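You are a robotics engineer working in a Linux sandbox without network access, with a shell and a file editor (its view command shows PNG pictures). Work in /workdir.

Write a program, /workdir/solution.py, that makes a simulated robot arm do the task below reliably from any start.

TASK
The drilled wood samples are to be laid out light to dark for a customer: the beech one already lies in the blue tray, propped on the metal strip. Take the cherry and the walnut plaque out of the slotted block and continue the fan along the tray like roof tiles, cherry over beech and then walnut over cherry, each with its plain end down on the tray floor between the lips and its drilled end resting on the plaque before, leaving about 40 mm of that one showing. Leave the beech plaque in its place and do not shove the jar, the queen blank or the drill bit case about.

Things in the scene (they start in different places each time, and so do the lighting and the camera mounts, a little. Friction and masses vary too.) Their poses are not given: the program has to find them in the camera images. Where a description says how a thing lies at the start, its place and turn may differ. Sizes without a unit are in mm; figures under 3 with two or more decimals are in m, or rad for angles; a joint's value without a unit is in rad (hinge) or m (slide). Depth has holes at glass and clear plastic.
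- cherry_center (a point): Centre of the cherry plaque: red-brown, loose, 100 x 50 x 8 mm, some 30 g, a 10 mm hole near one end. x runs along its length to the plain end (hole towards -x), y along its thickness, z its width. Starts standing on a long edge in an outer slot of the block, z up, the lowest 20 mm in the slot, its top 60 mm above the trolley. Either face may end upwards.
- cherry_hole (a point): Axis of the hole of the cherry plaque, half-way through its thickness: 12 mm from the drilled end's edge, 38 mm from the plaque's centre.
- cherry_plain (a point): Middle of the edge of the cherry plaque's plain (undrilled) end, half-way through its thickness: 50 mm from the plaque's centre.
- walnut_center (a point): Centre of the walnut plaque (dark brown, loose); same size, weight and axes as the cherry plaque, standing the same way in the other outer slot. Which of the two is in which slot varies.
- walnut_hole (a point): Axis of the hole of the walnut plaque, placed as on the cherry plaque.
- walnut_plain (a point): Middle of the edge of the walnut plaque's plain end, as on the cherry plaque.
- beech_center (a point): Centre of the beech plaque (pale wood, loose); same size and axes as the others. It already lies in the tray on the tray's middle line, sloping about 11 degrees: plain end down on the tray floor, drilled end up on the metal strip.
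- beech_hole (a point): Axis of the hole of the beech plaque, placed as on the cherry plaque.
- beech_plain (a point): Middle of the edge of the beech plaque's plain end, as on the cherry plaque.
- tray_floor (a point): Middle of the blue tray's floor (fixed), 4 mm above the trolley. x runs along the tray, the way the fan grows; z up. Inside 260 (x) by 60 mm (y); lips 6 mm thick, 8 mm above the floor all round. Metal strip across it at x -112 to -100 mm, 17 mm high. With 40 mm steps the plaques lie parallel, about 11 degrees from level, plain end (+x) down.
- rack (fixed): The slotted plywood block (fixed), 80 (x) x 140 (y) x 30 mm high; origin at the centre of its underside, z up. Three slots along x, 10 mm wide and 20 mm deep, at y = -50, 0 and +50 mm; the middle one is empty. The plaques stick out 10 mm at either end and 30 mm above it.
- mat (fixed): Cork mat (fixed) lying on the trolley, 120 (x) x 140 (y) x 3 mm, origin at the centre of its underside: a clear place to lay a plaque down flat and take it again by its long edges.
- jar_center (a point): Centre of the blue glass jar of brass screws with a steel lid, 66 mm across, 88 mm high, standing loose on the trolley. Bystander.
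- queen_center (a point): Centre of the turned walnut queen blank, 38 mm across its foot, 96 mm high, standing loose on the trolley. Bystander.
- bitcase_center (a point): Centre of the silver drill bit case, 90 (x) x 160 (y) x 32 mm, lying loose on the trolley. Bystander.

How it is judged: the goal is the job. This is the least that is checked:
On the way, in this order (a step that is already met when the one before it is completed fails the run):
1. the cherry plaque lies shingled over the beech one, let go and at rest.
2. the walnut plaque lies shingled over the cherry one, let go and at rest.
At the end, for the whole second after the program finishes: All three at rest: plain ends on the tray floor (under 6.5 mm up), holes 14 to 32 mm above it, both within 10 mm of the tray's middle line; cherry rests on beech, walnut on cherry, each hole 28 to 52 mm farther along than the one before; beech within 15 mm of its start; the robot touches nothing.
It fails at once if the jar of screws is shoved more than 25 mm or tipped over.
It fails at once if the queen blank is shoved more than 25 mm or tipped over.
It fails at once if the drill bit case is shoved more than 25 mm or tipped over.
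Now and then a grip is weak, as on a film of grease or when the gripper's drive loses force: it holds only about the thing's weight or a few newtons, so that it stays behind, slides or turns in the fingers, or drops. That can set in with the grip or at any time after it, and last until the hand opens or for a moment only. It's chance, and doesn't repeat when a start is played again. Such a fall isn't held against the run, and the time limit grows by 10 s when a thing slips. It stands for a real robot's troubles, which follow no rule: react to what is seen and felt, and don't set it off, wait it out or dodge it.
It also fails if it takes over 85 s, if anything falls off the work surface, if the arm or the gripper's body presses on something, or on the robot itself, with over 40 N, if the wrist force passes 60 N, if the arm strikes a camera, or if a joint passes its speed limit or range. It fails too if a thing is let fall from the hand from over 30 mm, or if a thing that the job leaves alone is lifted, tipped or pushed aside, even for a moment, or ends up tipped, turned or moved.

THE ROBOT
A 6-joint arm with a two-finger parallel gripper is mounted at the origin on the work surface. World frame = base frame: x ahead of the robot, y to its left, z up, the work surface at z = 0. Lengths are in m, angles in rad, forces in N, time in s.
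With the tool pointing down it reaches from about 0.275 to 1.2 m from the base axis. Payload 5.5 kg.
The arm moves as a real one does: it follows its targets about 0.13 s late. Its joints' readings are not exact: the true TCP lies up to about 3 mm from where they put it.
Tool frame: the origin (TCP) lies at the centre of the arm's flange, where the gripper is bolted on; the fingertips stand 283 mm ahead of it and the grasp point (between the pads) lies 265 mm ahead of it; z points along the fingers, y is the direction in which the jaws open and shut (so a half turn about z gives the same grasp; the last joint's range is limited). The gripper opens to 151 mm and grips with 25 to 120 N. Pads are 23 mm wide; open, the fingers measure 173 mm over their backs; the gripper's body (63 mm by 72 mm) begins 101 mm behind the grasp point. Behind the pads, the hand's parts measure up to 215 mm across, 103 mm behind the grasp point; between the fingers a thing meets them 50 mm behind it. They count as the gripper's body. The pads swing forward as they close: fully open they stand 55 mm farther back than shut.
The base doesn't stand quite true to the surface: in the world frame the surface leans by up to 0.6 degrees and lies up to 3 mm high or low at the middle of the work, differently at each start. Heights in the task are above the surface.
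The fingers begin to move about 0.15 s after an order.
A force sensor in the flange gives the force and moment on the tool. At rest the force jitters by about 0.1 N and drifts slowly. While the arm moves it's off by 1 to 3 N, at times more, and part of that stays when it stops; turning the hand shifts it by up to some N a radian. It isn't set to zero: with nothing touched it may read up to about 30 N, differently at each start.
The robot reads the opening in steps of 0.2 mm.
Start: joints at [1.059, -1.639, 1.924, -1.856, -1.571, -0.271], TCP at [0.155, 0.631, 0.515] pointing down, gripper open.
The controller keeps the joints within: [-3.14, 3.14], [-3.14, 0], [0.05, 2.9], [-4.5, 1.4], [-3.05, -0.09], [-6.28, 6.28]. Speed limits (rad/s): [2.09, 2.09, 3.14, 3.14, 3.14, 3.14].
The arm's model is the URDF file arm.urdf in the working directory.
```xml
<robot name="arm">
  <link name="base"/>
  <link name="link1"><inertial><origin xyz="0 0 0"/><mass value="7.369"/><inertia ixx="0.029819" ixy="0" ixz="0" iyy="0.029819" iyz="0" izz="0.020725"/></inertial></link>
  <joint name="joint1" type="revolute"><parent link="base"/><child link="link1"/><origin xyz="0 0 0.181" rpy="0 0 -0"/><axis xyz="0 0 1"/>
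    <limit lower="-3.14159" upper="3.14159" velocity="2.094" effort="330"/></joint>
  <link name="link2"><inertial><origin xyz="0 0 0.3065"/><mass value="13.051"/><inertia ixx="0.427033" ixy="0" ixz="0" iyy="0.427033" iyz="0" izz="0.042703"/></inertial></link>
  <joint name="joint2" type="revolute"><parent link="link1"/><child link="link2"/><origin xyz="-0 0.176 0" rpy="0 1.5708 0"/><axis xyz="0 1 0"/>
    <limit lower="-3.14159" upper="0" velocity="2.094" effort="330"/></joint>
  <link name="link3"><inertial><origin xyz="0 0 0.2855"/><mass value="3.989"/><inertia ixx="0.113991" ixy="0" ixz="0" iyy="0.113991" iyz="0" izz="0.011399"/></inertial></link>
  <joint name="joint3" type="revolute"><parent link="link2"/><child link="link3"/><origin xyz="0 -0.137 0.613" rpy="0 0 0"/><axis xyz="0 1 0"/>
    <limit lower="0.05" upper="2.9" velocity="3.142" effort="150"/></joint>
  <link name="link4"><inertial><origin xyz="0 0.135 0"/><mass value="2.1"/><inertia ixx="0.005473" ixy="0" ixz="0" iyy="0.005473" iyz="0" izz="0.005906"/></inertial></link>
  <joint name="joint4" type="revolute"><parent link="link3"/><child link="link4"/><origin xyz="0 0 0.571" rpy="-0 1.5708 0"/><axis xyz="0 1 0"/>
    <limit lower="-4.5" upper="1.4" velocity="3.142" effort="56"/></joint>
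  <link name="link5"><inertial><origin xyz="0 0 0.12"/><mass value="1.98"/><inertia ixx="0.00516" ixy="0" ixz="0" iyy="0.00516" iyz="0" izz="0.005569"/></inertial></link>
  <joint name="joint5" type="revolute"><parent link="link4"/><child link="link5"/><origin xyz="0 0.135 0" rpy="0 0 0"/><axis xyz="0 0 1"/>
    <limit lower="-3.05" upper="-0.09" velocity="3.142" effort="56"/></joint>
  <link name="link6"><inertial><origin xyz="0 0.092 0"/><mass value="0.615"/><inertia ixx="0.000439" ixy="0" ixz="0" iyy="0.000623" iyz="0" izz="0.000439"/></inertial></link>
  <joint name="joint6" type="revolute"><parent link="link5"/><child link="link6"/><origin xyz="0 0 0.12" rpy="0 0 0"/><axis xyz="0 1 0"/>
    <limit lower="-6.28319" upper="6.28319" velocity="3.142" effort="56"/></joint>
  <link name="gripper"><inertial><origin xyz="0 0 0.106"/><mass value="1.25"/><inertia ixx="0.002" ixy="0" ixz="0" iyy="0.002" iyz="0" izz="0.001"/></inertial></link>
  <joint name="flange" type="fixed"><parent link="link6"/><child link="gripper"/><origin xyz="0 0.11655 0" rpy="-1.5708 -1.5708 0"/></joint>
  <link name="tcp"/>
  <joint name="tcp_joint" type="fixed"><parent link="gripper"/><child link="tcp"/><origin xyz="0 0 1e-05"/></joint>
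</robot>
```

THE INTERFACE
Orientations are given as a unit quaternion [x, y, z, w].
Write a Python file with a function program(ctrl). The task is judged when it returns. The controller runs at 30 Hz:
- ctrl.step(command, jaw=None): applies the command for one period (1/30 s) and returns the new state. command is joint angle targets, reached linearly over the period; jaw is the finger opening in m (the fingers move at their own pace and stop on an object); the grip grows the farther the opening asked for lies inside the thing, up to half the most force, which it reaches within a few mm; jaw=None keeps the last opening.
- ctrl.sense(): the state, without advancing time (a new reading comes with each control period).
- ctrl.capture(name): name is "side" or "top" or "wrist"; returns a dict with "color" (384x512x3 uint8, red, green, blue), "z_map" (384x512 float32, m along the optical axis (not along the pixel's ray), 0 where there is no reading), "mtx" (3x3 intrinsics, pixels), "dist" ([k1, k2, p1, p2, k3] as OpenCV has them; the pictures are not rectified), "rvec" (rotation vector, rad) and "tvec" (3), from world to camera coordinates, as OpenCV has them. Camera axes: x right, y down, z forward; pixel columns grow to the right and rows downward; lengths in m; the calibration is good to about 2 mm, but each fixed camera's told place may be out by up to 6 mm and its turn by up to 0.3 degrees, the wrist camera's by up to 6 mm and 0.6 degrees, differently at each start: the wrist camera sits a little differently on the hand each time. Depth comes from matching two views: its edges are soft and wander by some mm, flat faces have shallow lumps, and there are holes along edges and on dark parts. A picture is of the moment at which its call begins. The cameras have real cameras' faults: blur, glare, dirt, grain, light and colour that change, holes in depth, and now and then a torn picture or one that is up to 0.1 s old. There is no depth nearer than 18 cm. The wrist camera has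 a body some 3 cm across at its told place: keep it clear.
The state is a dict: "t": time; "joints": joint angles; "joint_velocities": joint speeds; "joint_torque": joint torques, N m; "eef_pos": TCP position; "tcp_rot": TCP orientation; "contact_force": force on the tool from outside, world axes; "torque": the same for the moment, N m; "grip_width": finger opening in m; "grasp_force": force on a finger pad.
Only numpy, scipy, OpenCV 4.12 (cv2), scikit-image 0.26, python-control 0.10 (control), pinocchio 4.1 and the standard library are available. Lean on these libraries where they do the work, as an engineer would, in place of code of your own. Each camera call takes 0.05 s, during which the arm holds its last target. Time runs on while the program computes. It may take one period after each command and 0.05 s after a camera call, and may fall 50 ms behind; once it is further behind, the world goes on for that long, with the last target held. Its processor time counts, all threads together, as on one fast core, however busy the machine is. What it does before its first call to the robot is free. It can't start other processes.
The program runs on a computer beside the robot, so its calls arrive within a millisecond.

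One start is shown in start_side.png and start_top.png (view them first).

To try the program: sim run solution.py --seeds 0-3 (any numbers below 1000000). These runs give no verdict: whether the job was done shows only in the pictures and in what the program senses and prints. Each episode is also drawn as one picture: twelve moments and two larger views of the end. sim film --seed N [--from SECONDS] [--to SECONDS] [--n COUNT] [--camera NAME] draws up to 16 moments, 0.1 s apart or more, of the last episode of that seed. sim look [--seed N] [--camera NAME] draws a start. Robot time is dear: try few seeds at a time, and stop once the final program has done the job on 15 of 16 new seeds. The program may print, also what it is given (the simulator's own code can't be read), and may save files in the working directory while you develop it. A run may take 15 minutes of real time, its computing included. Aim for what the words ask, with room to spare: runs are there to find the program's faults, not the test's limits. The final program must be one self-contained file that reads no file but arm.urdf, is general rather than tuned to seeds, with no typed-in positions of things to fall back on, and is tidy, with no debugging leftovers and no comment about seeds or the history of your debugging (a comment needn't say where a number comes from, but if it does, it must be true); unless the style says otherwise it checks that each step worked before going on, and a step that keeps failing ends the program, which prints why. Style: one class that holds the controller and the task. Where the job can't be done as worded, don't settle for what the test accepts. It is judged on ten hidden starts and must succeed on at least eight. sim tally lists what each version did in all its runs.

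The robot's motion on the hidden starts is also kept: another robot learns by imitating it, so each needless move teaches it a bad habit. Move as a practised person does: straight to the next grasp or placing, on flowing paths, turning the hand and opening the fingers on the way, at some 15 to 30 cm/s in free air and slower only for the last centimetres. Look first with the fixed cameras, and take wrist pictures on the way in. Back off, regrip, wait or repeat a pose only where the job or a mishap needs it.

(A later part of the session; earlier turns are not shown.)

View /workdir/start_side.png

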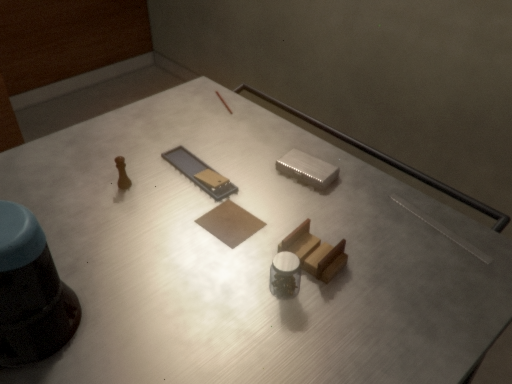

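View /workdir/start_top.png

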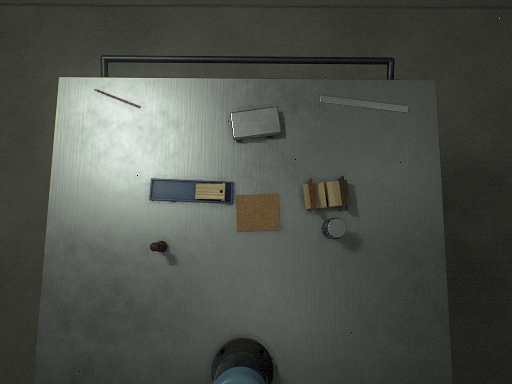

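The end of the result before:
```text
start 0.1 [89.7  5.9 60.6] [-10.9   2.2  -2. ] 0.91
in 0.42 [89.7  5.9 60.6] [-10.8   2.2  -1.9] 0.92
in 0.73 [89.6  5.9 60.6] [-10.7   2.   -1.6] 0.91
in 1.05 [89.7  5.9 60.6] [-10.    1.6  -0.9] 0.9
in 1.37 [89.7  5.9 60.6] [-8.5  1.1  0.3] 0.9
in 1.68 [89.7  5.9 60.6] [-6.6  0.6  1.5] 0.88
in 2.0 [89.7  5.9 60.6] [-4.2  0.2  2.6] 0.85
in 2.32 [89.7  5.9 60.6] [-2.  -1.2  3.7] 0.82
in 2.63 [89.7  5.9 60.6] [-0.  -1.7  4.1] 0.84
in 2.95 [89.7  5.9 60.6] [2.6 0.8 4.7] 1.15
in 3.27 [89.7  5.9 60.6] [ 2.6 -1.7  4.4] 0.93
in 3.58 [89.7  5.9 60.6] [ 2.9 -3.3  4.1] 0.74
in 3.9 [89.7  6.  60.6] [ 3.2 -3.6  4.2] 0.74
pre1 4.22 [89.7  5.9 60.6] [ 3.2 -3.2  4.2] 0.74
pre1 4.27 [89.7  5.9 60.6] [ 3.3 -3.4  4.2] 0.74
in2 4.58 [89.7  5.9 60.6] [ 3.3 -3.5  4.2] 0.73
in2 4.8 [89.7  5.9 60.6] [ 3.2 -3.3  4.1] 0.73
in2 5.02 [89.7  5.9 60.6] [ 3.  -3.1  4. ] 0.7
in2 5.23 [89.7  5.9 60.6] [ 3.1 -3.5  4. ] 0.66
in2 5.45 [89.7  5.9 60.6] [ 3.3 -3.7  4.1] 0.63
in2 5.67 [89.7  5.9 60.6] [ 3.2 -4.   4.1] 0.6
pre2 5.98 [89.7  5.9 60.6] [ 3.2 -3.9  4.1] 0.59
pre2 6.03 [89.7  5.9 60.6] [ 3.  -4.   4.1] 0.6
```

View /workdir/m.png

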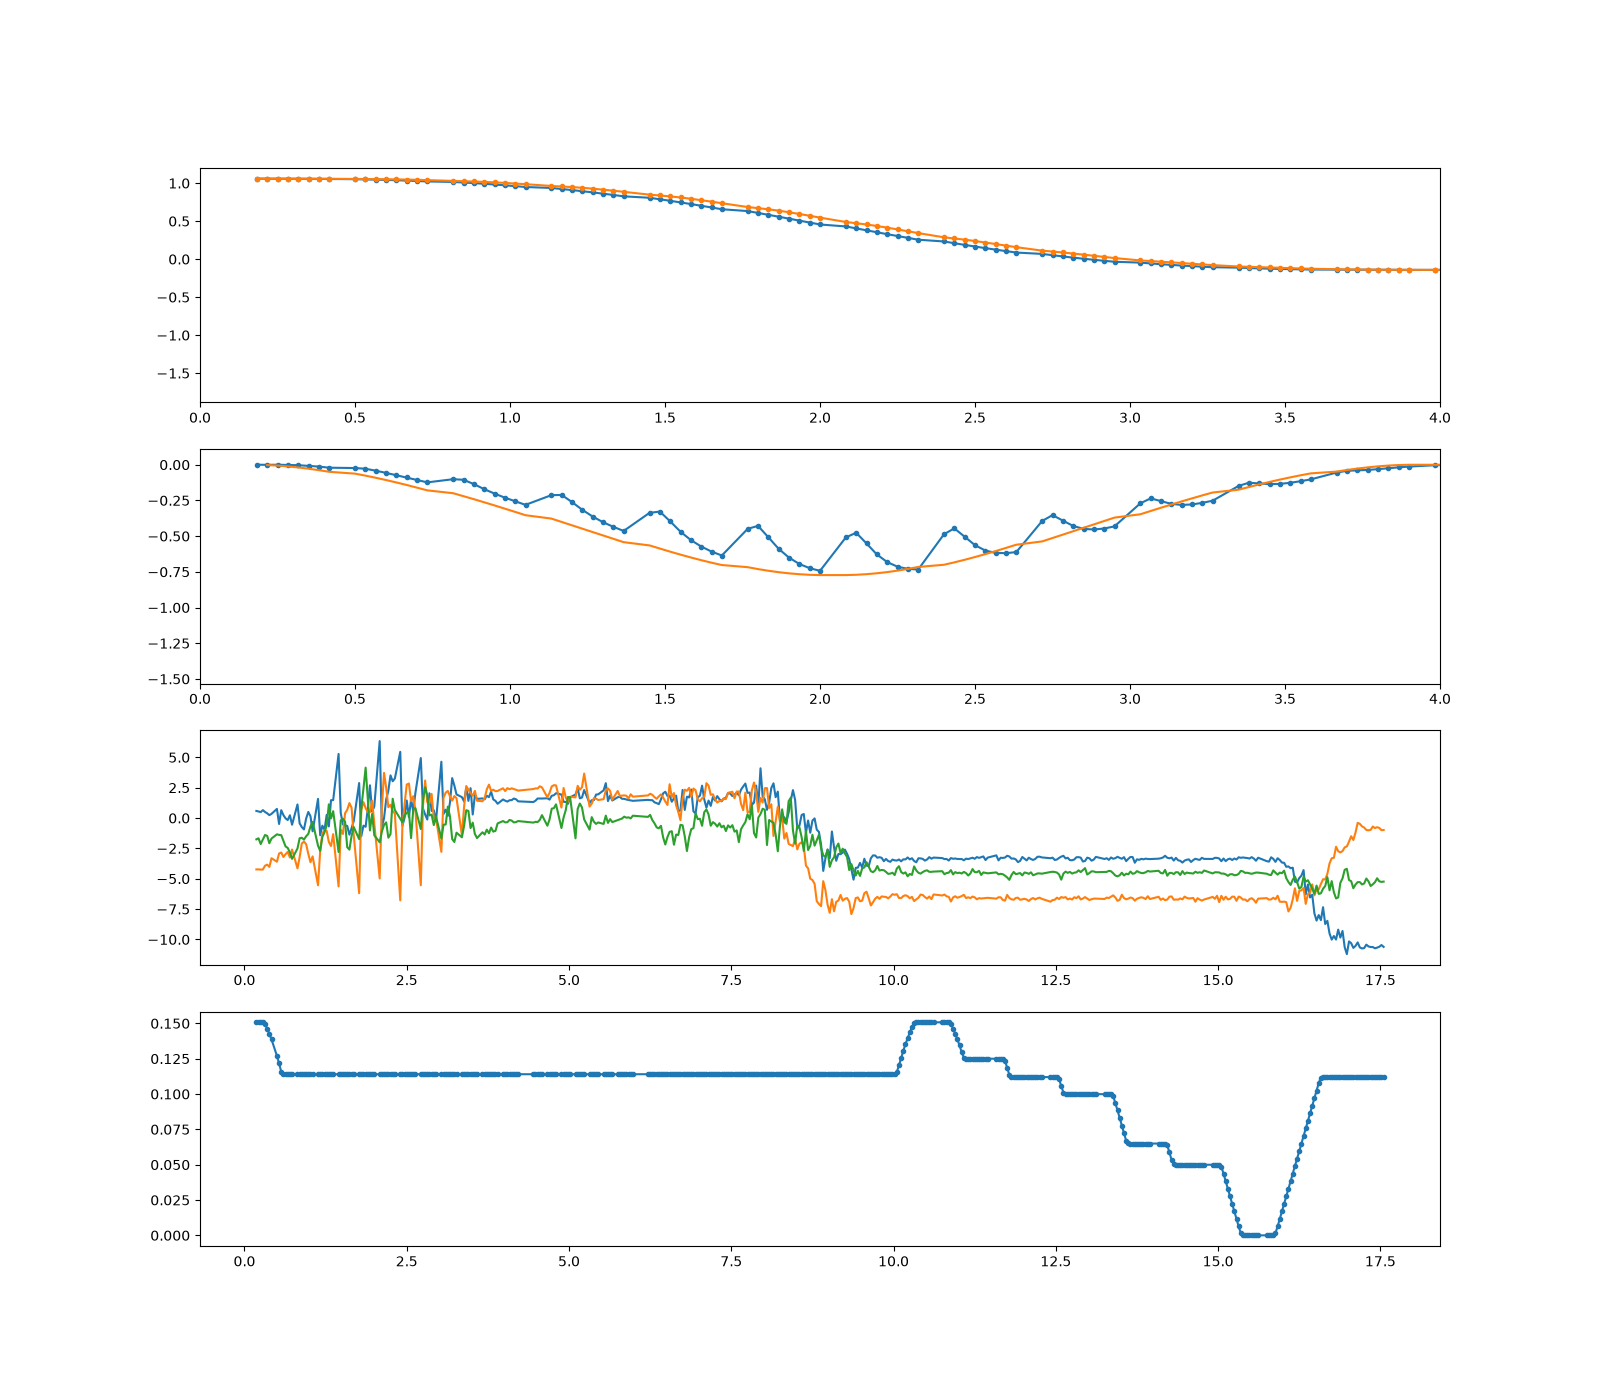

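```bash
cd /workdir; cat > solution.py <<'E'
"""Lay the cherry and the walnut plaque like roof tiles over the beech one.

A plaque is gripped by its two ends with the hand leaning to one side. Leaning the hand to the
other side on the way to the tray rolls the plaque flat, so it is laid down without a regrip.
The fixed cameras map the scene; the wrist camera corrects each grasp and placing on the way in.
Poses are 4x4 matrices in the world frame, lengths are in m.
"""
import itertools
from types import SimpleNamespace

import cv2
import numpy as np
import pinocchio as pin
from scipy import interpolate, ndimage, optimize
from scipy.spatial.transform import Rotation

PERIOD = 1 / 30
TIME_LIMIT = 85.0
ATTEMPTS = 5
X, Y, UP = np.eye(3)

# Things; the arrays are half sizes.
PLAQUE = np.array([0.050, 0.004, 0.025])
HOLE_X = -0.038
RACK = np.array([0.040, 0.070, 0.015])
SLOT_Y = 0.050
SLOT_FLOOR = 0.010
TRAY = np.array([0.136, 0.036, 0.006])
TRAY_FLOOR = 0.004
LIP = 0.006
STRIP_X = (-0.112, -0.100)
STRIP_HEIGHT = 0.017
CASE = np.array([0.045, 0.080, 0.016])
MAT = np.array([0.060, 0.070, 0.0015])
JAR = (0.033, 0.088)        # radius, height
QUEEN = (0.019, 0.096)
BEECH_SLOPE = np.radians(11)

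# The job.
STEP = 0.040
LAYING_SLOPE = np.radians(12.3)     # a little steep, so that the plain end is the lowest
RELEASE_GAP = 0.0008
BYSTANDER_MARGIN = 0.006

# The hand. Its poses have the tool's axes and their origin at PIVOT, between the pads.
PIVOT = 0.265
TIP_SHUT = 0.283
LINK = 0.080
FINGER = np.array([0.0115, 0.0055, 0.018])
SLACK = 0.010               # opening beyond a thing's width
SQUEEZE = 0.008
MAX_TILT = np.radians(57)
POINTING_DOWN = np.diag([-1.0, 1.0, -1.0])

# Motion.
SPEED = 0.29
TURN_RATE = 1.4
BUMP_FORCE = 14.0
TOUCH_FORCE = 6.0


def make_pose(position=(0, 0, 0), rotation=np.eye(3)):
    pose = np.eye(4)
    pose[:3, :3], pose[:3, 3] = rotation, position
    return pose


def turn(vector):
    return pin.exp3(np.asarray(vector, float))


def unit(vector):
    return vector / np.linalg.norm(vector, axis=-1, keepdims=True)


def to_world(pose, points):
    return points @ pose[:3, :3].T + pose[:3, 3]


def to_local(pose, points):
    return (points - pose[:3, 3]) @ pose[:3, :3]


def nudged(pose, change):
    """The pose moved by change[:3] and turned about its own origin by change[3:]."""
    return make_pose(pose[:3, 3] + change[:3], turn(change[3:]) @ pose[:3, :3])


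def raised(pose, height):
    return make_pose(UP * height) @ pose


def difference(pose, other):
    """The change that nudges other into pose."""
    return np.r_[pose[:3, 3] - other[:3, 3], pin.log3(pose[:3, :3] @ other[:3, :3].T)]


def within(pose, other, distance, degrees):
    change = difference(pose, other)
    return np.linalg.norm(change[:3]) < distance and np.linalg.norm(change[3:]) < np.radians(degrees)


def grid(*axes):
    return np.stack(np.meshgrid(*axes, indexing="ij"), -1).reshape(-1, len(axes))


def box_distance(points, pose, half):
    excess = np.abs(to_local(pose, points)) - half
    return np.linalg.norm(np.maximum(excess, 0), axis=-1) + np.minimum(excess.max(-1), 0)


def hand_angles(pose):
    """Heading, slope of the jaw axis, and lean about the jaw axis."""
    return Rotation.from_matrix(pose[:3, :3] @ POINTING_DOWN).as_euler("ZXY")


def wrapped(angle):
    return (angle + np.pi) % (2 * np.pi) - np.pi


def linkage(opening):
    """How far the far ends of the finger links stand outwards and forwards of their hinges."""
    out = opening / 2 + 0.0006
    return np.array([out, np.sqrt(LINK ** 2 - out ** 2)])


def tip_ahead(opening):
    """How far the fingertips stand ahead of the hand's origin."""
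    return TIP_SHUT - LINK + linkage(opening)[1] - PIVOT


def hand_outline(opening):
    """Points on the outside of fingers, links, body and camera, in the hand's frame."""
    swing = linkage(opening)
    inner, outer = np.array([0.0127, 0.1595 - PIVOT]), np.array([0.024, 0.137 - PIVOT])
    tip = tip_ahead(opening)
    root = np.array([opening / 2 + FINGER[1], tip - 2 * FINGER[2]])
    parts = [grid(np.linspace(-FINGER[0], FINGER[0], 4), opening / 2 + np.array([0, 2 * FINGER[1]]),
                  tip - np.array([0, 0.008, 0.02, 0.036])),
             grid([-0.032, 0, 0.032], [0.012, 0.036], np.linspace(-PIVOT, -0.101, 7))]
    angles = np.linspace(0, 2 * np.pi, 6, endpoint=False)
    ring = np.c_[np.cos(angles), np.sin(angles)]
    for start, end, radius, side in ((outer, outer + swing, 0.009, 0.022),
                                     (inner, inner + swing, 0.006, 0.015),
                                     (root, outer + swing, 0.008, 0.011)):
        rim = (np.linspace(start, end, 5)[1:, None] + radius * ring).reshape(-1, 2)
        parts += [np.c_[np.full(len(rim), x), rim] for x in (-side, side)]
    parts.append(grid([0.070, 0.110], [0.022], np.array([0.040, 0.080]) - PIVOT))
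    points = np.vstack(parts)
    return np.vstack([points, points * [1, -1, 1]])


def rack_relief(x, y):
    """Height of the block with both plaques in it, in its own frame."""
    block = (abs(x) < RACK[0]) & (abs(y) < RACK[1])
    plaques = (abs(x) < PLAQUE[0]) & (abs(abs(y) - SLOT_Y) < PLAQUE[1] + 0.001)
    return np.select([plaques, block & (abs(y) < 0.005), block],
                     [SLOT_FLOOR + 2 * PLAQUE[2], SLOT_FLOOR, 2 * RACK[2]])


def tray_relief(x, y):
    """Height of the tray with the strip and the beech plaque, in its own frame."""
    floor = (abs(x) < TRAY[0] - LIP) & (abs(y) < TRAY[1] - LIP)
    beech = (x > STRIP_X[0]) & (x < STRIP_X[0] + 2 * PLAQUE[0]) & (abs(y) < PLAQUE[2])
    on_strip = TRAY_FLOOR + STRIP_HEIGHT
    return np.select([beech, floor & (x > STRIP_X[0]) & (x < STRIP_X[1]), floor,
                      (abs(x) < TRAY[0]) & (abs(y) < TRAY[1])],
                     [on_strip + 2 * PLAQUE[1] - (x - STRIP_X[1]) * np.tan(BEECH_SLOPE),
                      on_strip, TRAY_FLOOR, 2 * TRAY[2]])


def case_relief(x, y):
    return 2 * CASE[2] * ((abs(x) < CASE[0]) & (abs(y) < CASE[1]))


def mat_outline(x, y):
    return 1.0 * ((abs(x) < MAT[0]) & (abs(y) < MAT[1]))


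def lying_plaque(plain_x, slope):
    """Pose over a floor at z = 0 of a plaque whose plain end touches it at plain_x."""
    rotation = turn(Y * slope) @ turn(X * np.pi / 2)
    return make_pose(X * plain_x - rotation @ [PLAQUE[0], -PLAQUE[1], 0], rotation)


FACE_OVER = make_pose(rotation=turn(X * np.pi))
END_OVER = make_pose(rotation=turn(Y * np.pi))
PLAQUE_OUTLINE = grid(np.linspace(-1, 1, 7), [-1, 1], [-1, 0, 1]) * PLAQUE


class Shingler:
    """Holds the controller, what is known of the scene, and the steps of the job."""

    def __init__(self, ctrl):
        cv2.setNumThreads(1)
        self.ctrl = ctrl
        self.model = pin.buildModelFromUrdf("arm.urdf")
        self.data = self.model.createData()
        self.tcp = self.model.getFrameId("tcp")
        self.state = ctrl.sense()
        self.joints = np.array(self.state["joints"], float)
        self.joint_step = np.zeros(6)
        self.home = self.hand_pose(self.joints)
        self.jaw = self.state["grip_width"]
        self.rays = {}
        self.camera_shift = np.zeros(3)     # error of the wrist camera's place, hand axes
        self.map_shift = np.zeros(3)        # from the top camera's map to the arm's frame
        self.fixed = {}                     # poses of rack, tray, mat and bit case, on the surface
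        self.posts = []                     # foot, radius and height of the jar and the queen
        self.plaques = {}                   # pose by name; None while its place is not known
        self.hole_votes = {}                # evidence that the hole is at the pose's -x end
        self.held = None                    # name, grip width and pose in the hand
        self.slips = 0

    # ---------------------------------------------------------------- arm

    def hand_pose(self, joints):
        pin.framesForwardKinematics(self.model, self.data, joints)
        return self.data.oMf[self.tcp].homogeneous @ make_pose(UP * PIVOT)

    def solve_joints(self, pose, joints):
        """Inverse kinematics from nearby joints; None if the pose is out of reach."""
        flange = pose @ make_pose(-UP * PIVOT)
        for _ in range(40):
            pin.framesForwardKinematics(self.model, self.data, joints)
            error = difference(flange, self.data.oMf[self.tcp].homogeneous)
            if np.linalg.norm(error) < 1e-5:
                inside = np.minimum(joints - self.model.lowerPositionLimit,
                                    self.model.upperPositionLimit - joints)
                return joints if inside.min() > 0.08 else None
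            jacobian = pin.computeFrameJacobian(self.model, self.data, joints, self.tcp,
                                                pin.LOCAL_WORLD_ALIGNED)
            change = np.linalg.solve(jacobian.T @ jacobian + 1e-6 * np.eye(6), jacobian.T @ error)
            joints = joints + change / max(1, np.abs(change).max() / 0.4)
        return None

    def command(self, joints):
        change = joints - self.joints
        change /= max(1, np.max(np.abs(change) / (0.8 * PERIOD * self.model.velocityLimit)))
        self.joints, self.joint_step = self.joints + change, change
        self.state = self.ctrl.step(self.joints, self.jaw)

    def wait(self, seconds, until=lambda: False):
        for _ in range(round(seconds / PERIOD)):
            self.command(self.joints)
            if until():
                return True
        return False

    def brake(self):
        while np.abs(self.joint_step).max() > 3e-4:
            self.command(self.joints + 0.65 * self.joint_step)
        self.settle()

    def settle(self):
        self.wait(0.5, lambda: np.abs(self.state["joints"] - self.joints).max() < 6e-4)

    def gripping(self):
        return abs(self.state["grip_width"] - self.held.width) < SQUEEZE / 2

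    # ---------------------------------------------------------------- cameras

    def look(self, camera="wrist"):
        state = self.ctrl.sense()
        shot = self.ctrl.capture(camera)
        depth = shot["z_map"]
        if camera not in self.rays:
            pixels = grid(np.arange(depth.shape[0]), np.arange(depth.shape[1]))[:, ::-1]
            flat = cv2.undistortPoints(pixels.astype(np.float32)[:, None], shot["mtx"], shot["dist"])
            self.rays[camera] = np.dstack([flat.reshape(*depth.shape, 2), np.ones_like(depth)])
        pose = np.linalg.inv(make_pose(np.ravel(shot["tvec"]), turn(np.ravel(shot["rvec"]))))
        hand = self.hand_pose(np.array(state["joints"], float))
        if camera == "wrist":
            pose[:3, 3] += hand[:3, :3] @ self.camera_shift
        return SimpleNamespace(color=shot["color"], depth=depth, rays=self.rays[camera], pose=pose,
                               matrix=np.asarray(shot["mtx"]), lens=np.ravel(shot["dist"]),
                               hand=hand, opening=state["grip_width"])

    @staticmethod
    def project(view, points):
        """Pixels and depths of points; unlike cv2.projectPoints it spends no time on Jacobians."""
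        x, y, z = np.moveaxis(to_local(view.pose, points), -1, 0)
        x, y = np.clip(x / z, -1.2, 1.2), np.clip(y / z, -1.2, 1.2)
        k1, k2, p1, p2, k3 = view.lens
        r2 = x * x + y * y
        gain = 1 + r2 * (k1 + r2 * (k2 + r2 * k3)) + 2 * (p1 * y + p2 * x)
        bent = np.stack([x * gain + p2 * r2, y * gain + p1 * r2], -1)
        return bent * view.matrix.diagonal()[:2] + view.matrix[:2, 2], z

    @staticmethod
    def sample(image, pixels, method=cv2.INTER_NEAREST):
        """Values of an image at an array of pixels, 0 outside it."""
        table = pixels.astype(np.float32).reshape(-1, pixels.shape[-2], 2)
        values = cv2.remap(image, table, None, method)
        return values.reshape(pixels.shape[:-1] + image.shape[2:]).astype(np.float32)

    def cloud(self, view, pose=None, half=None, stride=1):
        """Measured points: all of them, or those inside a box."""
        window = np.s_[::stride, ::stride]
        if pose is not None:
            corners, _ = self.project(view, to_world(pose, grid(*[[-1, 1]] * 3) * half))
            (left, top), (right, bottom) = np.maximum([corners.min(0), corners.max(0)], 0).astype(int)
            window = np.s_[top:bottom:stride, left:right:stride]
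        depth = view.depth[window]
        points = to_world(view.pose, view.rays[window][depth > 0] * depth[depth > 0, None])
        if pose is not None:
            points = points[np.all(np.abs(to_local(pose, points)) < half, 1)]
        return points

    # ---------------------------------------------------------------- the map

    def survey(self):
        """Find everything with the fixed cameras."""
        tops = [self.look("top"), self.look("top")]
        side = self.look("side")
        top = tops[0]
        readings = np.sum([view.depth > 0 for view in tops], 0)
        top.depth = ((top.depth + tops[1].depth) / np.maximum(readings, 1)).astype(np.float32)
        self.top_pose = top.pose = self.levelled(top)
        self.top_depth = top.depth
        points = self.cloud(top)
        reach = np.hypot(points[:, 0], points[:, 1])
        points = points[(np.abs(points[:, 2] - 0.05) < 0.065) & (reach > 0.25) & (reach < 1.2)]

        cell, corner = 0.005, points[:, :2].min(0)
        index = np.round((points[:, :2] - corner) / cell).astype(int)
        shape = index.max(0) + 1
        flat = np.ravel_multi_index(index.T, shape)
        counts = np.maximum(np.bincount(flat, minlength=shape.prod()), 1)

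        def raster(values):
            return (np.bincount(flat, values, shape.prod()) / counts).reshape(shape).astype(np.float32)

        heights = raster(points[:, 2])
        for name, relief, half in (("rack", rack_relief, RACK), ("case", case_relief, CASE),
                                   ("tray", tray_relief, TRAY)):
            guess = self.match(heights, corner, cell, relief, half, 2 if name == "tray" else 1)
            if guess is None:
                raise RuntimeError(f"the top camera does not show the {name}")
            self.fixed[name] = self.fit_relief(points, guess, relief, half, 0.003)
            self.fixed[name][2, 3] = 0
            points_on_it = np.all(np.abs(to_local(guess, points)[:, :2]) < half[:2] + 0.012, 1)
            heights[tuple(index[points_on_it & (points[:, 2] < 0.07)].T)] = 0

        blobs, count = ndimage.label(ndimage.binary_dilation(heights > 0.055))
        for blob in range(1, count + 1):
            crown = points[(blobs[tuple(index.T)] == blob) & (points[:, 2] > 0.065)]
            if len(crown) > 3:
                foot, radius = cv2.minEnclosingCircle(crown[:, :2].astype(np.float32))
                self.posts.append((np.r_[foot, 0], *(JAR if radius > 0.024 else QUEEN)))

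        red, _, blue = self.tint(top, points)
        cork = raster((red - blue > 0.12) & (points[:, 2] < 0.009))
        mat = self.match(cork, corner, cell, mat_outline, MAT, 1)
        if mat is not None:
            self.fixed["mat"] = mat
        self.place_plaques(top, side)

    def levelled(self, view):
        """The camera's pose, corrected so that the work surface comes out at z = 0."""
        points = self.cloud(view, stride=4)
        for band in (0.03, 0.008, 0.004):
            points = points[np.abs(points[:, 2]) < band]
            a, b, c = np.linalg.lstsq(np.c_[points[:, :2], np.ones(len(points))], points[:, 2])[0]
            level = make_pose(-UP * c, turn([-b, a, 0]))
            points, view.pose = to_world(level, points), level @ view.pose
        return view.pose

    def tint(self, view, points):
        """Shares of red, green and blue at points, with the picture's cast taken out."""
        pixels, _ = self.project(view, points)
        colors = np.vstack([self.sample(view.color, part)
                            for part in np.array_split(pixels, len(pixels) // 30000 + 1)])
        colors = colors / np.median(view.color[::8, ::8], (0, 1)) + 0.05
        return (colors / colors.sum(1, keepdims=True)).T

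    @staticmethod
    def match(image, corner, cell, relief, half, half_turns):
        """Pose at which a relief fits a raster best; None if it fits nowhere."""
        size = int((np.hypot(*half[:2]) + 0.015) / cell)
        cells = grid(*[np.arange(-size, size + 1) * cell] * 2, [0])
        padded = np.pad(image, size)
        best, found = 0.35, None
        for yaw in np.arange(0, half_turns * np.pi, np.radians(10)):
            local = cells @ turn(UP * yaw)
            template = relief(local[:, 0], local[:, 1]).reshape(2 * size + 1, -1).astype(np.float32)
            template = cv2.GaussianBlur(template, (0, 0), 0.8)
            under = (template > 0).astype(np.float32)
            misfit = (cv2.matchTemplate(padded ** 2, under, cv2.TM_CCORR)
                      - 2 * cv2.matchTemplate(padded, template, cv2.TM_CCORR))
            lowest, _, (column, row), _ = cv2.minMaxLoc(misfit)
            explained = -lowest / np.sum(template ** 2)
            if explained > best:
                position = np.r_[corner + cell * np.array([row, column]), 0]
                best, found = explained, make_pose(position, turn(UP * yaw))
        return found

    @staticmethod
    def fit_relief(points, pose, relief, half, blur):
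        """Refine place and heading of a thing on the surface from the heights of points."""
        cell, reach = 0.001, half[:2] + 0.025
        x, y = np.meshgrid(*[np.arange(-r, r, cell) + cell / 2 for r in reach], indexing="ij")
        heights = cv2.GaussianBlur(relief(x, y), (0, 0), blur / cell)
        local = to_local(pose, points)
        local = local[np.all(np.abs(local[:, :2]) < half[:2] + 0.015, 1)]
        local = local[::len(local) // 2500 + 1]

        def motion(change):
            return make_pose(change[:3], turn(UP * change[3] * 10))

        def misfit(change):
            moved = to_local(motion(change), local)
            where = (moved[:, :2] + reach).T / cell - 0.5
            return np.r_[moved[:, 2] - ndimage.map_coordinates(heights, where, order=1), 0.3 * change]

        fit = optimize.least_squares(misfit, np.zeros(4), loss="soft_l1", f_scale=0.002,
                                     x_scale=0.005, max_nfev=12, ftol=1e-4, gtol=None)
        return pose @ motion(fit.x)

    def place_plaques(self, top, side):
        """Tell cherry from walnut by redness, and note where the three plaques are."""
        rack = self.fixed["rack"]
        if rack[:3, 0] @ rack[:3, 3] < 0:
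            rack = rack @ make_pose(rotation=turn(UP * np.pi))
        slots = [rack @ make_pose([0, y, SLOT_FLOOR + PLAQUE[2]]) for y in (-SLOT_Y, SLOT_Y)]

        def redness(pose):
            total = 0
            for view, doubt in ((top, 0.004), (side, 0.012)):
                ridge = grid(np.linspace(-0.035, 0.035, 15), np.linspace(-doubt, doubt, 7), [0.022])
                red, green, blue = self.tint(view, to_world(pose, ridge))
                total += np.median((red - green - np.abs(green - blue) / 2).reshape(15, 7), 0).max()
            return total

        walnut, cherry = sorted(slots, key=redness)
        plain_x = STRIP_X[1] + STRIP_HEIGHT / np.tan(BEECH_SLOPE)
        beech = raised(self.fixed["tray"], TRAY_FLOOR) @ lying_plaque(plain_x, BEECH_SLOPE)
        self.plaques = {"beech": beech, "cherry": cherry, "walnut": walnut}
        self.hole_votes = {"cherry": 0.0, "walnut": 0.0}

    def shift_map(self, shift):
        """Move the whole map onto what the wrist camera has just measured."""
        self.map_shift += shift
        for pose in [*self.fixed.values(), *self.plaques.values()]:
            if pose is not None:
                pose[:3, 3] += shift
        for foot, _, _ in self.posts:
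            foot += shift

    # ---------------------------------------------------------------- wrist measurements

    def outline_gaps(self, view, pose, half, reach):
        """Points on a box's outline, directions across it, and how far off the picture has it."""
        eye = to_local(pose, view.pose[:3, 3])
        pieces = []
        for along in range(3):
            i, j = (along + 1) % 3, (along + 2) % 3
            for side_i, side_j in itertools.product((-1, 1), repeat=2):
                if (side_i * eye[i] > half[i]) != (side_j * eye[j] > half[j]):
                    count = max(1, round(half[along] / 0.005))
                    edge = np.zeros((4 * count, 3))
                    edge[:, along] = np.linspace(-1, 1, 4 * count) * (half[along] - 0.002)
                    edge[:, i], edge[:, j] = side_i * half[i], side_j * half[j]
                    pieces.append(edge.reshape(count, 4, 3))
        points = to_world(pose, np.vstack(pieces))
        middles = points.mean(1)
        across = unit(np.cross(points[:, -1] - points[:, 0], middles - view.pose[:3, 3]))
        across *= np.sign(np.sum(across * (middles - pose[:3, 3]), 1))[:, None]
        offsets = np.arange(-reach - 0.002, reach + 0.0021, 0.0005)
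        pixels, depths = self.project(view, points[:, :, None] + across[:, None, None] * offsets[:, None])
        colors = np.sqrt(self.sample(view.color, pixels, cv2.INTER_LINEAR).mean(1) + 4)
        measured = self.sample(view.depth, pixels)
        hidden = np.mean((measured > 0) & (measured < depths - 0.012), (1, 2)) > 0.3
        hidden |= np.mean(measured[:, :, :4] > 0, (1, 2)) < 0.3
        if hidden.all():
            return middles[:0], across[:0], offsets[:0], offsets[:0]

        own = np.median(colors[~hidden, :3], (0, 1))
        shade = (colors - own) @ unit(own)
        hue = np.linalg.norm(colors - own - shade[..., None] * unit(own), axis=-1)
        rise = ndimage.gaussian_filter1d(np.hypot(hue, 0.35 * shade), 1.2, order=1)[:, 3:-3]
        rows, peak = np.arange(len(rise)), rise[:, 1:-1].argmax(1) + 1
        before, top, after = (rise[rows, peak + k] for k in (-1, 0, 1))
        good = ~hidden & (top > 0.04) & (top > before) & (top > after)
        fraction = 0.5 * (after - before) / np.maximum(2 * top - before - after, 1e-6)
        gaps = offsets[peak + 3] + 0.0005 * fraction
        return middles[good], across[good], gaps[good], np.minimum(top[good] / 0.15, 1)

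    def face_gaps(self, view, pose, half, reach):
        """Points on a box's visible faces, their normals, and how far off the depth has them."""
        eye = to_local(pose, view.pose[:3, 3])
        local = to_local(pose, self.cloud(view, pose, half + reach, 1 if half.max() < 0.03 else 2))
        gaps = np.where(np.abs(eye) > half, local * np.sign(eye) - half, -1)
        face = gaps.argmax(1)
        gaps = gaps.max(1)
        inside = np.abs(local) < half - 0.002
        inside[np.arange(len(face)), face] = True
        keep = np.flatnonzero(inside.all(1) & (np.abs(gaps) < reach))
        keep = keep[::len(keep) // 400 + 1]
        normals = (pose[:3, :3] * np.sign(eye)).T[face[keep]]
        weights = np.full(len(keep), np.sqrt(min(1, 60 / max(len(keep), 1))))
        return to_world(pose, local[keep]), normals, gaps[keep], weights

    def fit_box(self, view, pose, half, reaches=(0.004, 0.002), turning=True):
        """Refine a box's pose so that its outline fits the colours and its faces the depth."""
        free = 6 if turning else 3
        for reach in reaches:
            points, normals, gaps, weights = map(np.concatenate, zip(
                self.outline_gaps(view, pose, half, reach), self.face_gaps(view, pose, half, reach)))
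            effect = np.c_[normals, np.cross(points - pose[:3, 3], normals) / half.max()][:, :free]
            effect = np.vstack([effect * weights[:, None], 0.2 * np.eye(free)])
            wanted = np.r_[gaps * weights, np.zeros(free)] / (reach / 4)
            fit = optimize.least_squares(lambda x: effect @ x - wanted, np.zeros(free),
                                         lambda x: effect.copy(), loss="soft_l1", max_nfev=8)
            change = np.r_[fit.x, np.zeros(6 - free)] * reach / 4
            pose = nudged(pose, np.r_[change[:3], change[3:] / half.max()])
        return pose

    def calibrate_wrist_camera(self):
        """Find the error of the camera's place from where it sees the fingertips."""
        view = self.look()
        errors = []
        for side in (-1, 1):
            finger = view.hand @ make_pose([0, side * (view.opening / 2 + FINGER[1]),
                                            tip_ahead(view.opening) - FINGER[2]])
            seen = self.fit_box(view, finger, FINGER, (0.008, 0.005, 0.003, 0.002, 0.002), False)
            errors.append(to_local(finger, seen[:3, 3]))
        self.camera_shift -= np.mean(errors, 0)

    def plaque_scores(self, view, poses, tolerance=0.003):
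        """How well the depth shows a plaque's face at each of the poses, from -1 to 1."""
        face = grid(np.linspace(-0.046, 0.046, 9), [0], np.linspace(-0.021, 0.021, 5))
        around = np.vstack([grid(np.linspace(-0.04, 0.04, 6), [0], [-0.030, 0.030]),
                            grid([-0.055, 0.055], [0], np.linspace(-0.02, 0.02, 4))])
        sight = view.pose[:3, 3] - poses[:, :3, 3]
        facing = np.sum(poses[:, :3, 1] * unit(sight), 1)
        centres = poses[:, :3, 3] + poses[:, :3, 1] * np.sign(facing)[:, None] * PLAQUE[1]
        points = np.vstack([face, around]) @ poses[:, :3, :3].transpose(0, 2, 1) + centres[:, None]
        pixels, depths = self.project(view, points)
        measured = self.sample(view.depth, pixels)
        behind = (measured - depths) * np.maximum(np.abs(facing), 0.3)[:, None] / tolerance
        on_plane = np.maximum(1 - behind ** 2 / 2, 0)
        count = len(face)
        return ((on_plane - (behind > 2))[:, :count].sum(1) - on_plane[:, count:].sum(1)) / count

    def measure_plaque(self, view, guesses):
        """The refined best of the guessed poses; None if the picture shows no plaque there."""
        best = guesses[self.plaque_scores(view, guesses).argmax()]
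        pose = self.fit_box(view, best, PLAQUE)
        return pose if self.plaque_scores(view, pose[None])[0] > 0.3 else None

    @staticmethod
    def poses_around(pose, reach):
        steps = np.arange(-reach, reach + 1e-6, 0.003)
        shifts = grid(steps, steps, steps[np.abs(steps) < 0.0125]) @ pose[:3, :3].T
        poses = np.tile(pose, (len(shifts), 1, 1))
        poses[:, :3, 3] += shifts
        return poses

    def hole_evidence(self, view, pose):
        """From -1 to 1: positive if the hole shows at the pose's -x end, negative at its +x end."""
        face = np.sign(to_local(pose, view.pose[:3, 3])[1]) * PLAQUE[1]
        patch = grid(np.arange(-0.009, 0.0091, 0.001), [0], np.arange(-0.004, 0.0091, 0.001))
        patch[:, 2] *= np.sign(pose[2, 2])
        radius = np.linalg.norm(patch, axis=1)
        marks = []
        for x in (HOLE_X, -HOLE_X):
            pixels, depths = self.project(view, to_world(pose, patch + [x, face, 0]))
            colors = np.sqrt(self.sample(view.color, pixels, cv2.INTER_LINEAR))
            wood = np.median(colors[radius > 0.0065], 0)
            deeper = np.abs(self.sample(view.depth, pixels) - depths) > 0.003
            odd = np.linalg.norm(colors - wood, axis=1) + deeper
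            marks.append(max(odd[radius < 0.0045].mean() - np.median(odd[radius > 0.0065]), 0))
        return (marks[0] - marks[1]) / (marks[0] + marks[1] + 0.3)
E
cat > dev/off.py <<'E'
import sys,pickle,time,numpy as np,cv2
sys.path.insert(0,'/workdir')
import solution as S
from solution import *
np.set_printoptions(precision=2,suppress=True,linewidth=200)
class Fake:
    def __init__(s,state,shots):s.state=state;s.shots=shots;s.n={}
    def sense(s):return s.state
    def capture(s,n):
        k=s.n[n]=s.n.get(n,-1)+1;return s.shots[n][k%len(s.shots[n])]
    def step(s,q,j=None):return s.state
def draw(r,view,im,pose,half,k,col=(0,255,0)):
    c=grid(*[[-1,1]]*3);p,_=r.project(view,to_world(pose,c*half));p=((p+.5)*k-.5)
    for i in range(8):
        for j in range(i):
            if (c[i]!=c[j]).sum()==1:cv2.line(im,tuple((p[i]*16).astype(int)),tuple((p[j]*16).astype(int)),col,1,cv2.LINE_AA,4)
def big(view,k):return cv2.resize(view.color[...,::-1],None,fx=k,fy=k,interpolation=cv2.INTER_CUBIC)
E
cat > dev/t1.py <<'E'
from off import *
T=[]
for s in range(12):
    d=pickle.load(open(f'data/s{s}.pkl','rb'));r=Shingler(Fake(d['state'],d));t=time.process_time();r.survey();t=time.process_time()-t
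    v=r.look('top');v.pose=r.top_pose;im=big(v,2)
    for n,h in(('rack',RACK),('tray',TRAY),('case',CASE),('mat',MAT)):
        if n in r.fixed:draw(r,v,im,raised(r.fixed[n],h[2]),h,2)
    for n,c in(('cherry',(0,0,255)),('walnut',(255,0,0)),('beech',(255,255,0))):draw(r,v,im,r.plaques[n],PLAQUE,2,c)
    for f,ra,h in r.posts:draw(r,v,im,make_pose(f+UP*h/2),np.array([ra,ra,h/2]),2)
    T.append(im[220:560,190:790])
    print(s,round(t,2),[(to_local(r.fixed['rack'],f)[:2]*1000).round().tolist()+[ra] for f,ra,h in r.posts],[(to_local(r.fixed['tray'],f)[:2]*1000).round().tolist() for f,ra,h in r.posts])
cv2.imwrite('m.png',np.vstack([np.hstack(T[i:i+3]) for i in range(0,12,3)]))
E
OMP_NUM_THREADS=1 OPENBLAS_NUM_THREADS=1 python dev/t1.py
```

View /workdir/m.png

```text
0 0.34 [[-215.0, 48.0, 0.019], [-144.0, 500.0, 0.033]] [[-464.0, 145.0], [-15.0, 234.0]]
1 0.3 [[-196.0, 529.0, 0.019], [-117.0, 72.0, 0.033]] [[-15.0, 154.0], [-476.0, 206.0]]
2 0.3 [[231.0, 43.0, 0.019], [290.0, -424.0, 0.033]] [[-510.0, 142.0], [-42.0, 192.0]]
3 0.31 [[282.0, -450.0, 0.033], [108.0, 67.0, 0.019]] [[13.0, 233.0], [-528.0, 165.0]]
4 0.29 [[135.0, 6.0, 0.033], [235.0, -478.0, 0.019]] [[-548.0, 55.0], [-67.0, 170.0]]
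5 0.32 [[133.0, -45.0, 0.019], [217.0, -503.0, 0.033]] [[-478.0, 204.0], [-14.0, 236.0]]
6 0.29 [[191.0, -538.0, 0.033], [100.0, -58.0, 0.019]] [[96.0, 189.0], [-387.0, 112.0]]
7 0.29 [[-162.0, 2.0, 0.033], [-39.0, 469.0, 0.019]] [[-452.0, 168.0], [30.0, 193.0]]
8 0.28 [[239.0, 51.0, 0.033], [216.0, -459.0, 0.019]] [[-498.0, 303.0], [-5.0, 168.0]]
9 0.27 [[-111.0, 446.0, 0.019], [-162.0, 36.0, 0.033]] [[-33.0, 189.0], [-446.0, 214.0]]
10 0.33 [[-153.0, 112.0, 0.019], [-23.0, 616.0, 0.033]] [[-554.0, 174.0], [-37.0, 231.0]]
11 0.28 [[156.0, 79.0, 0.019], [193.0, -409.0, 0.033]] [[-466.0, 120.0], [19.0, 175.0]]
```

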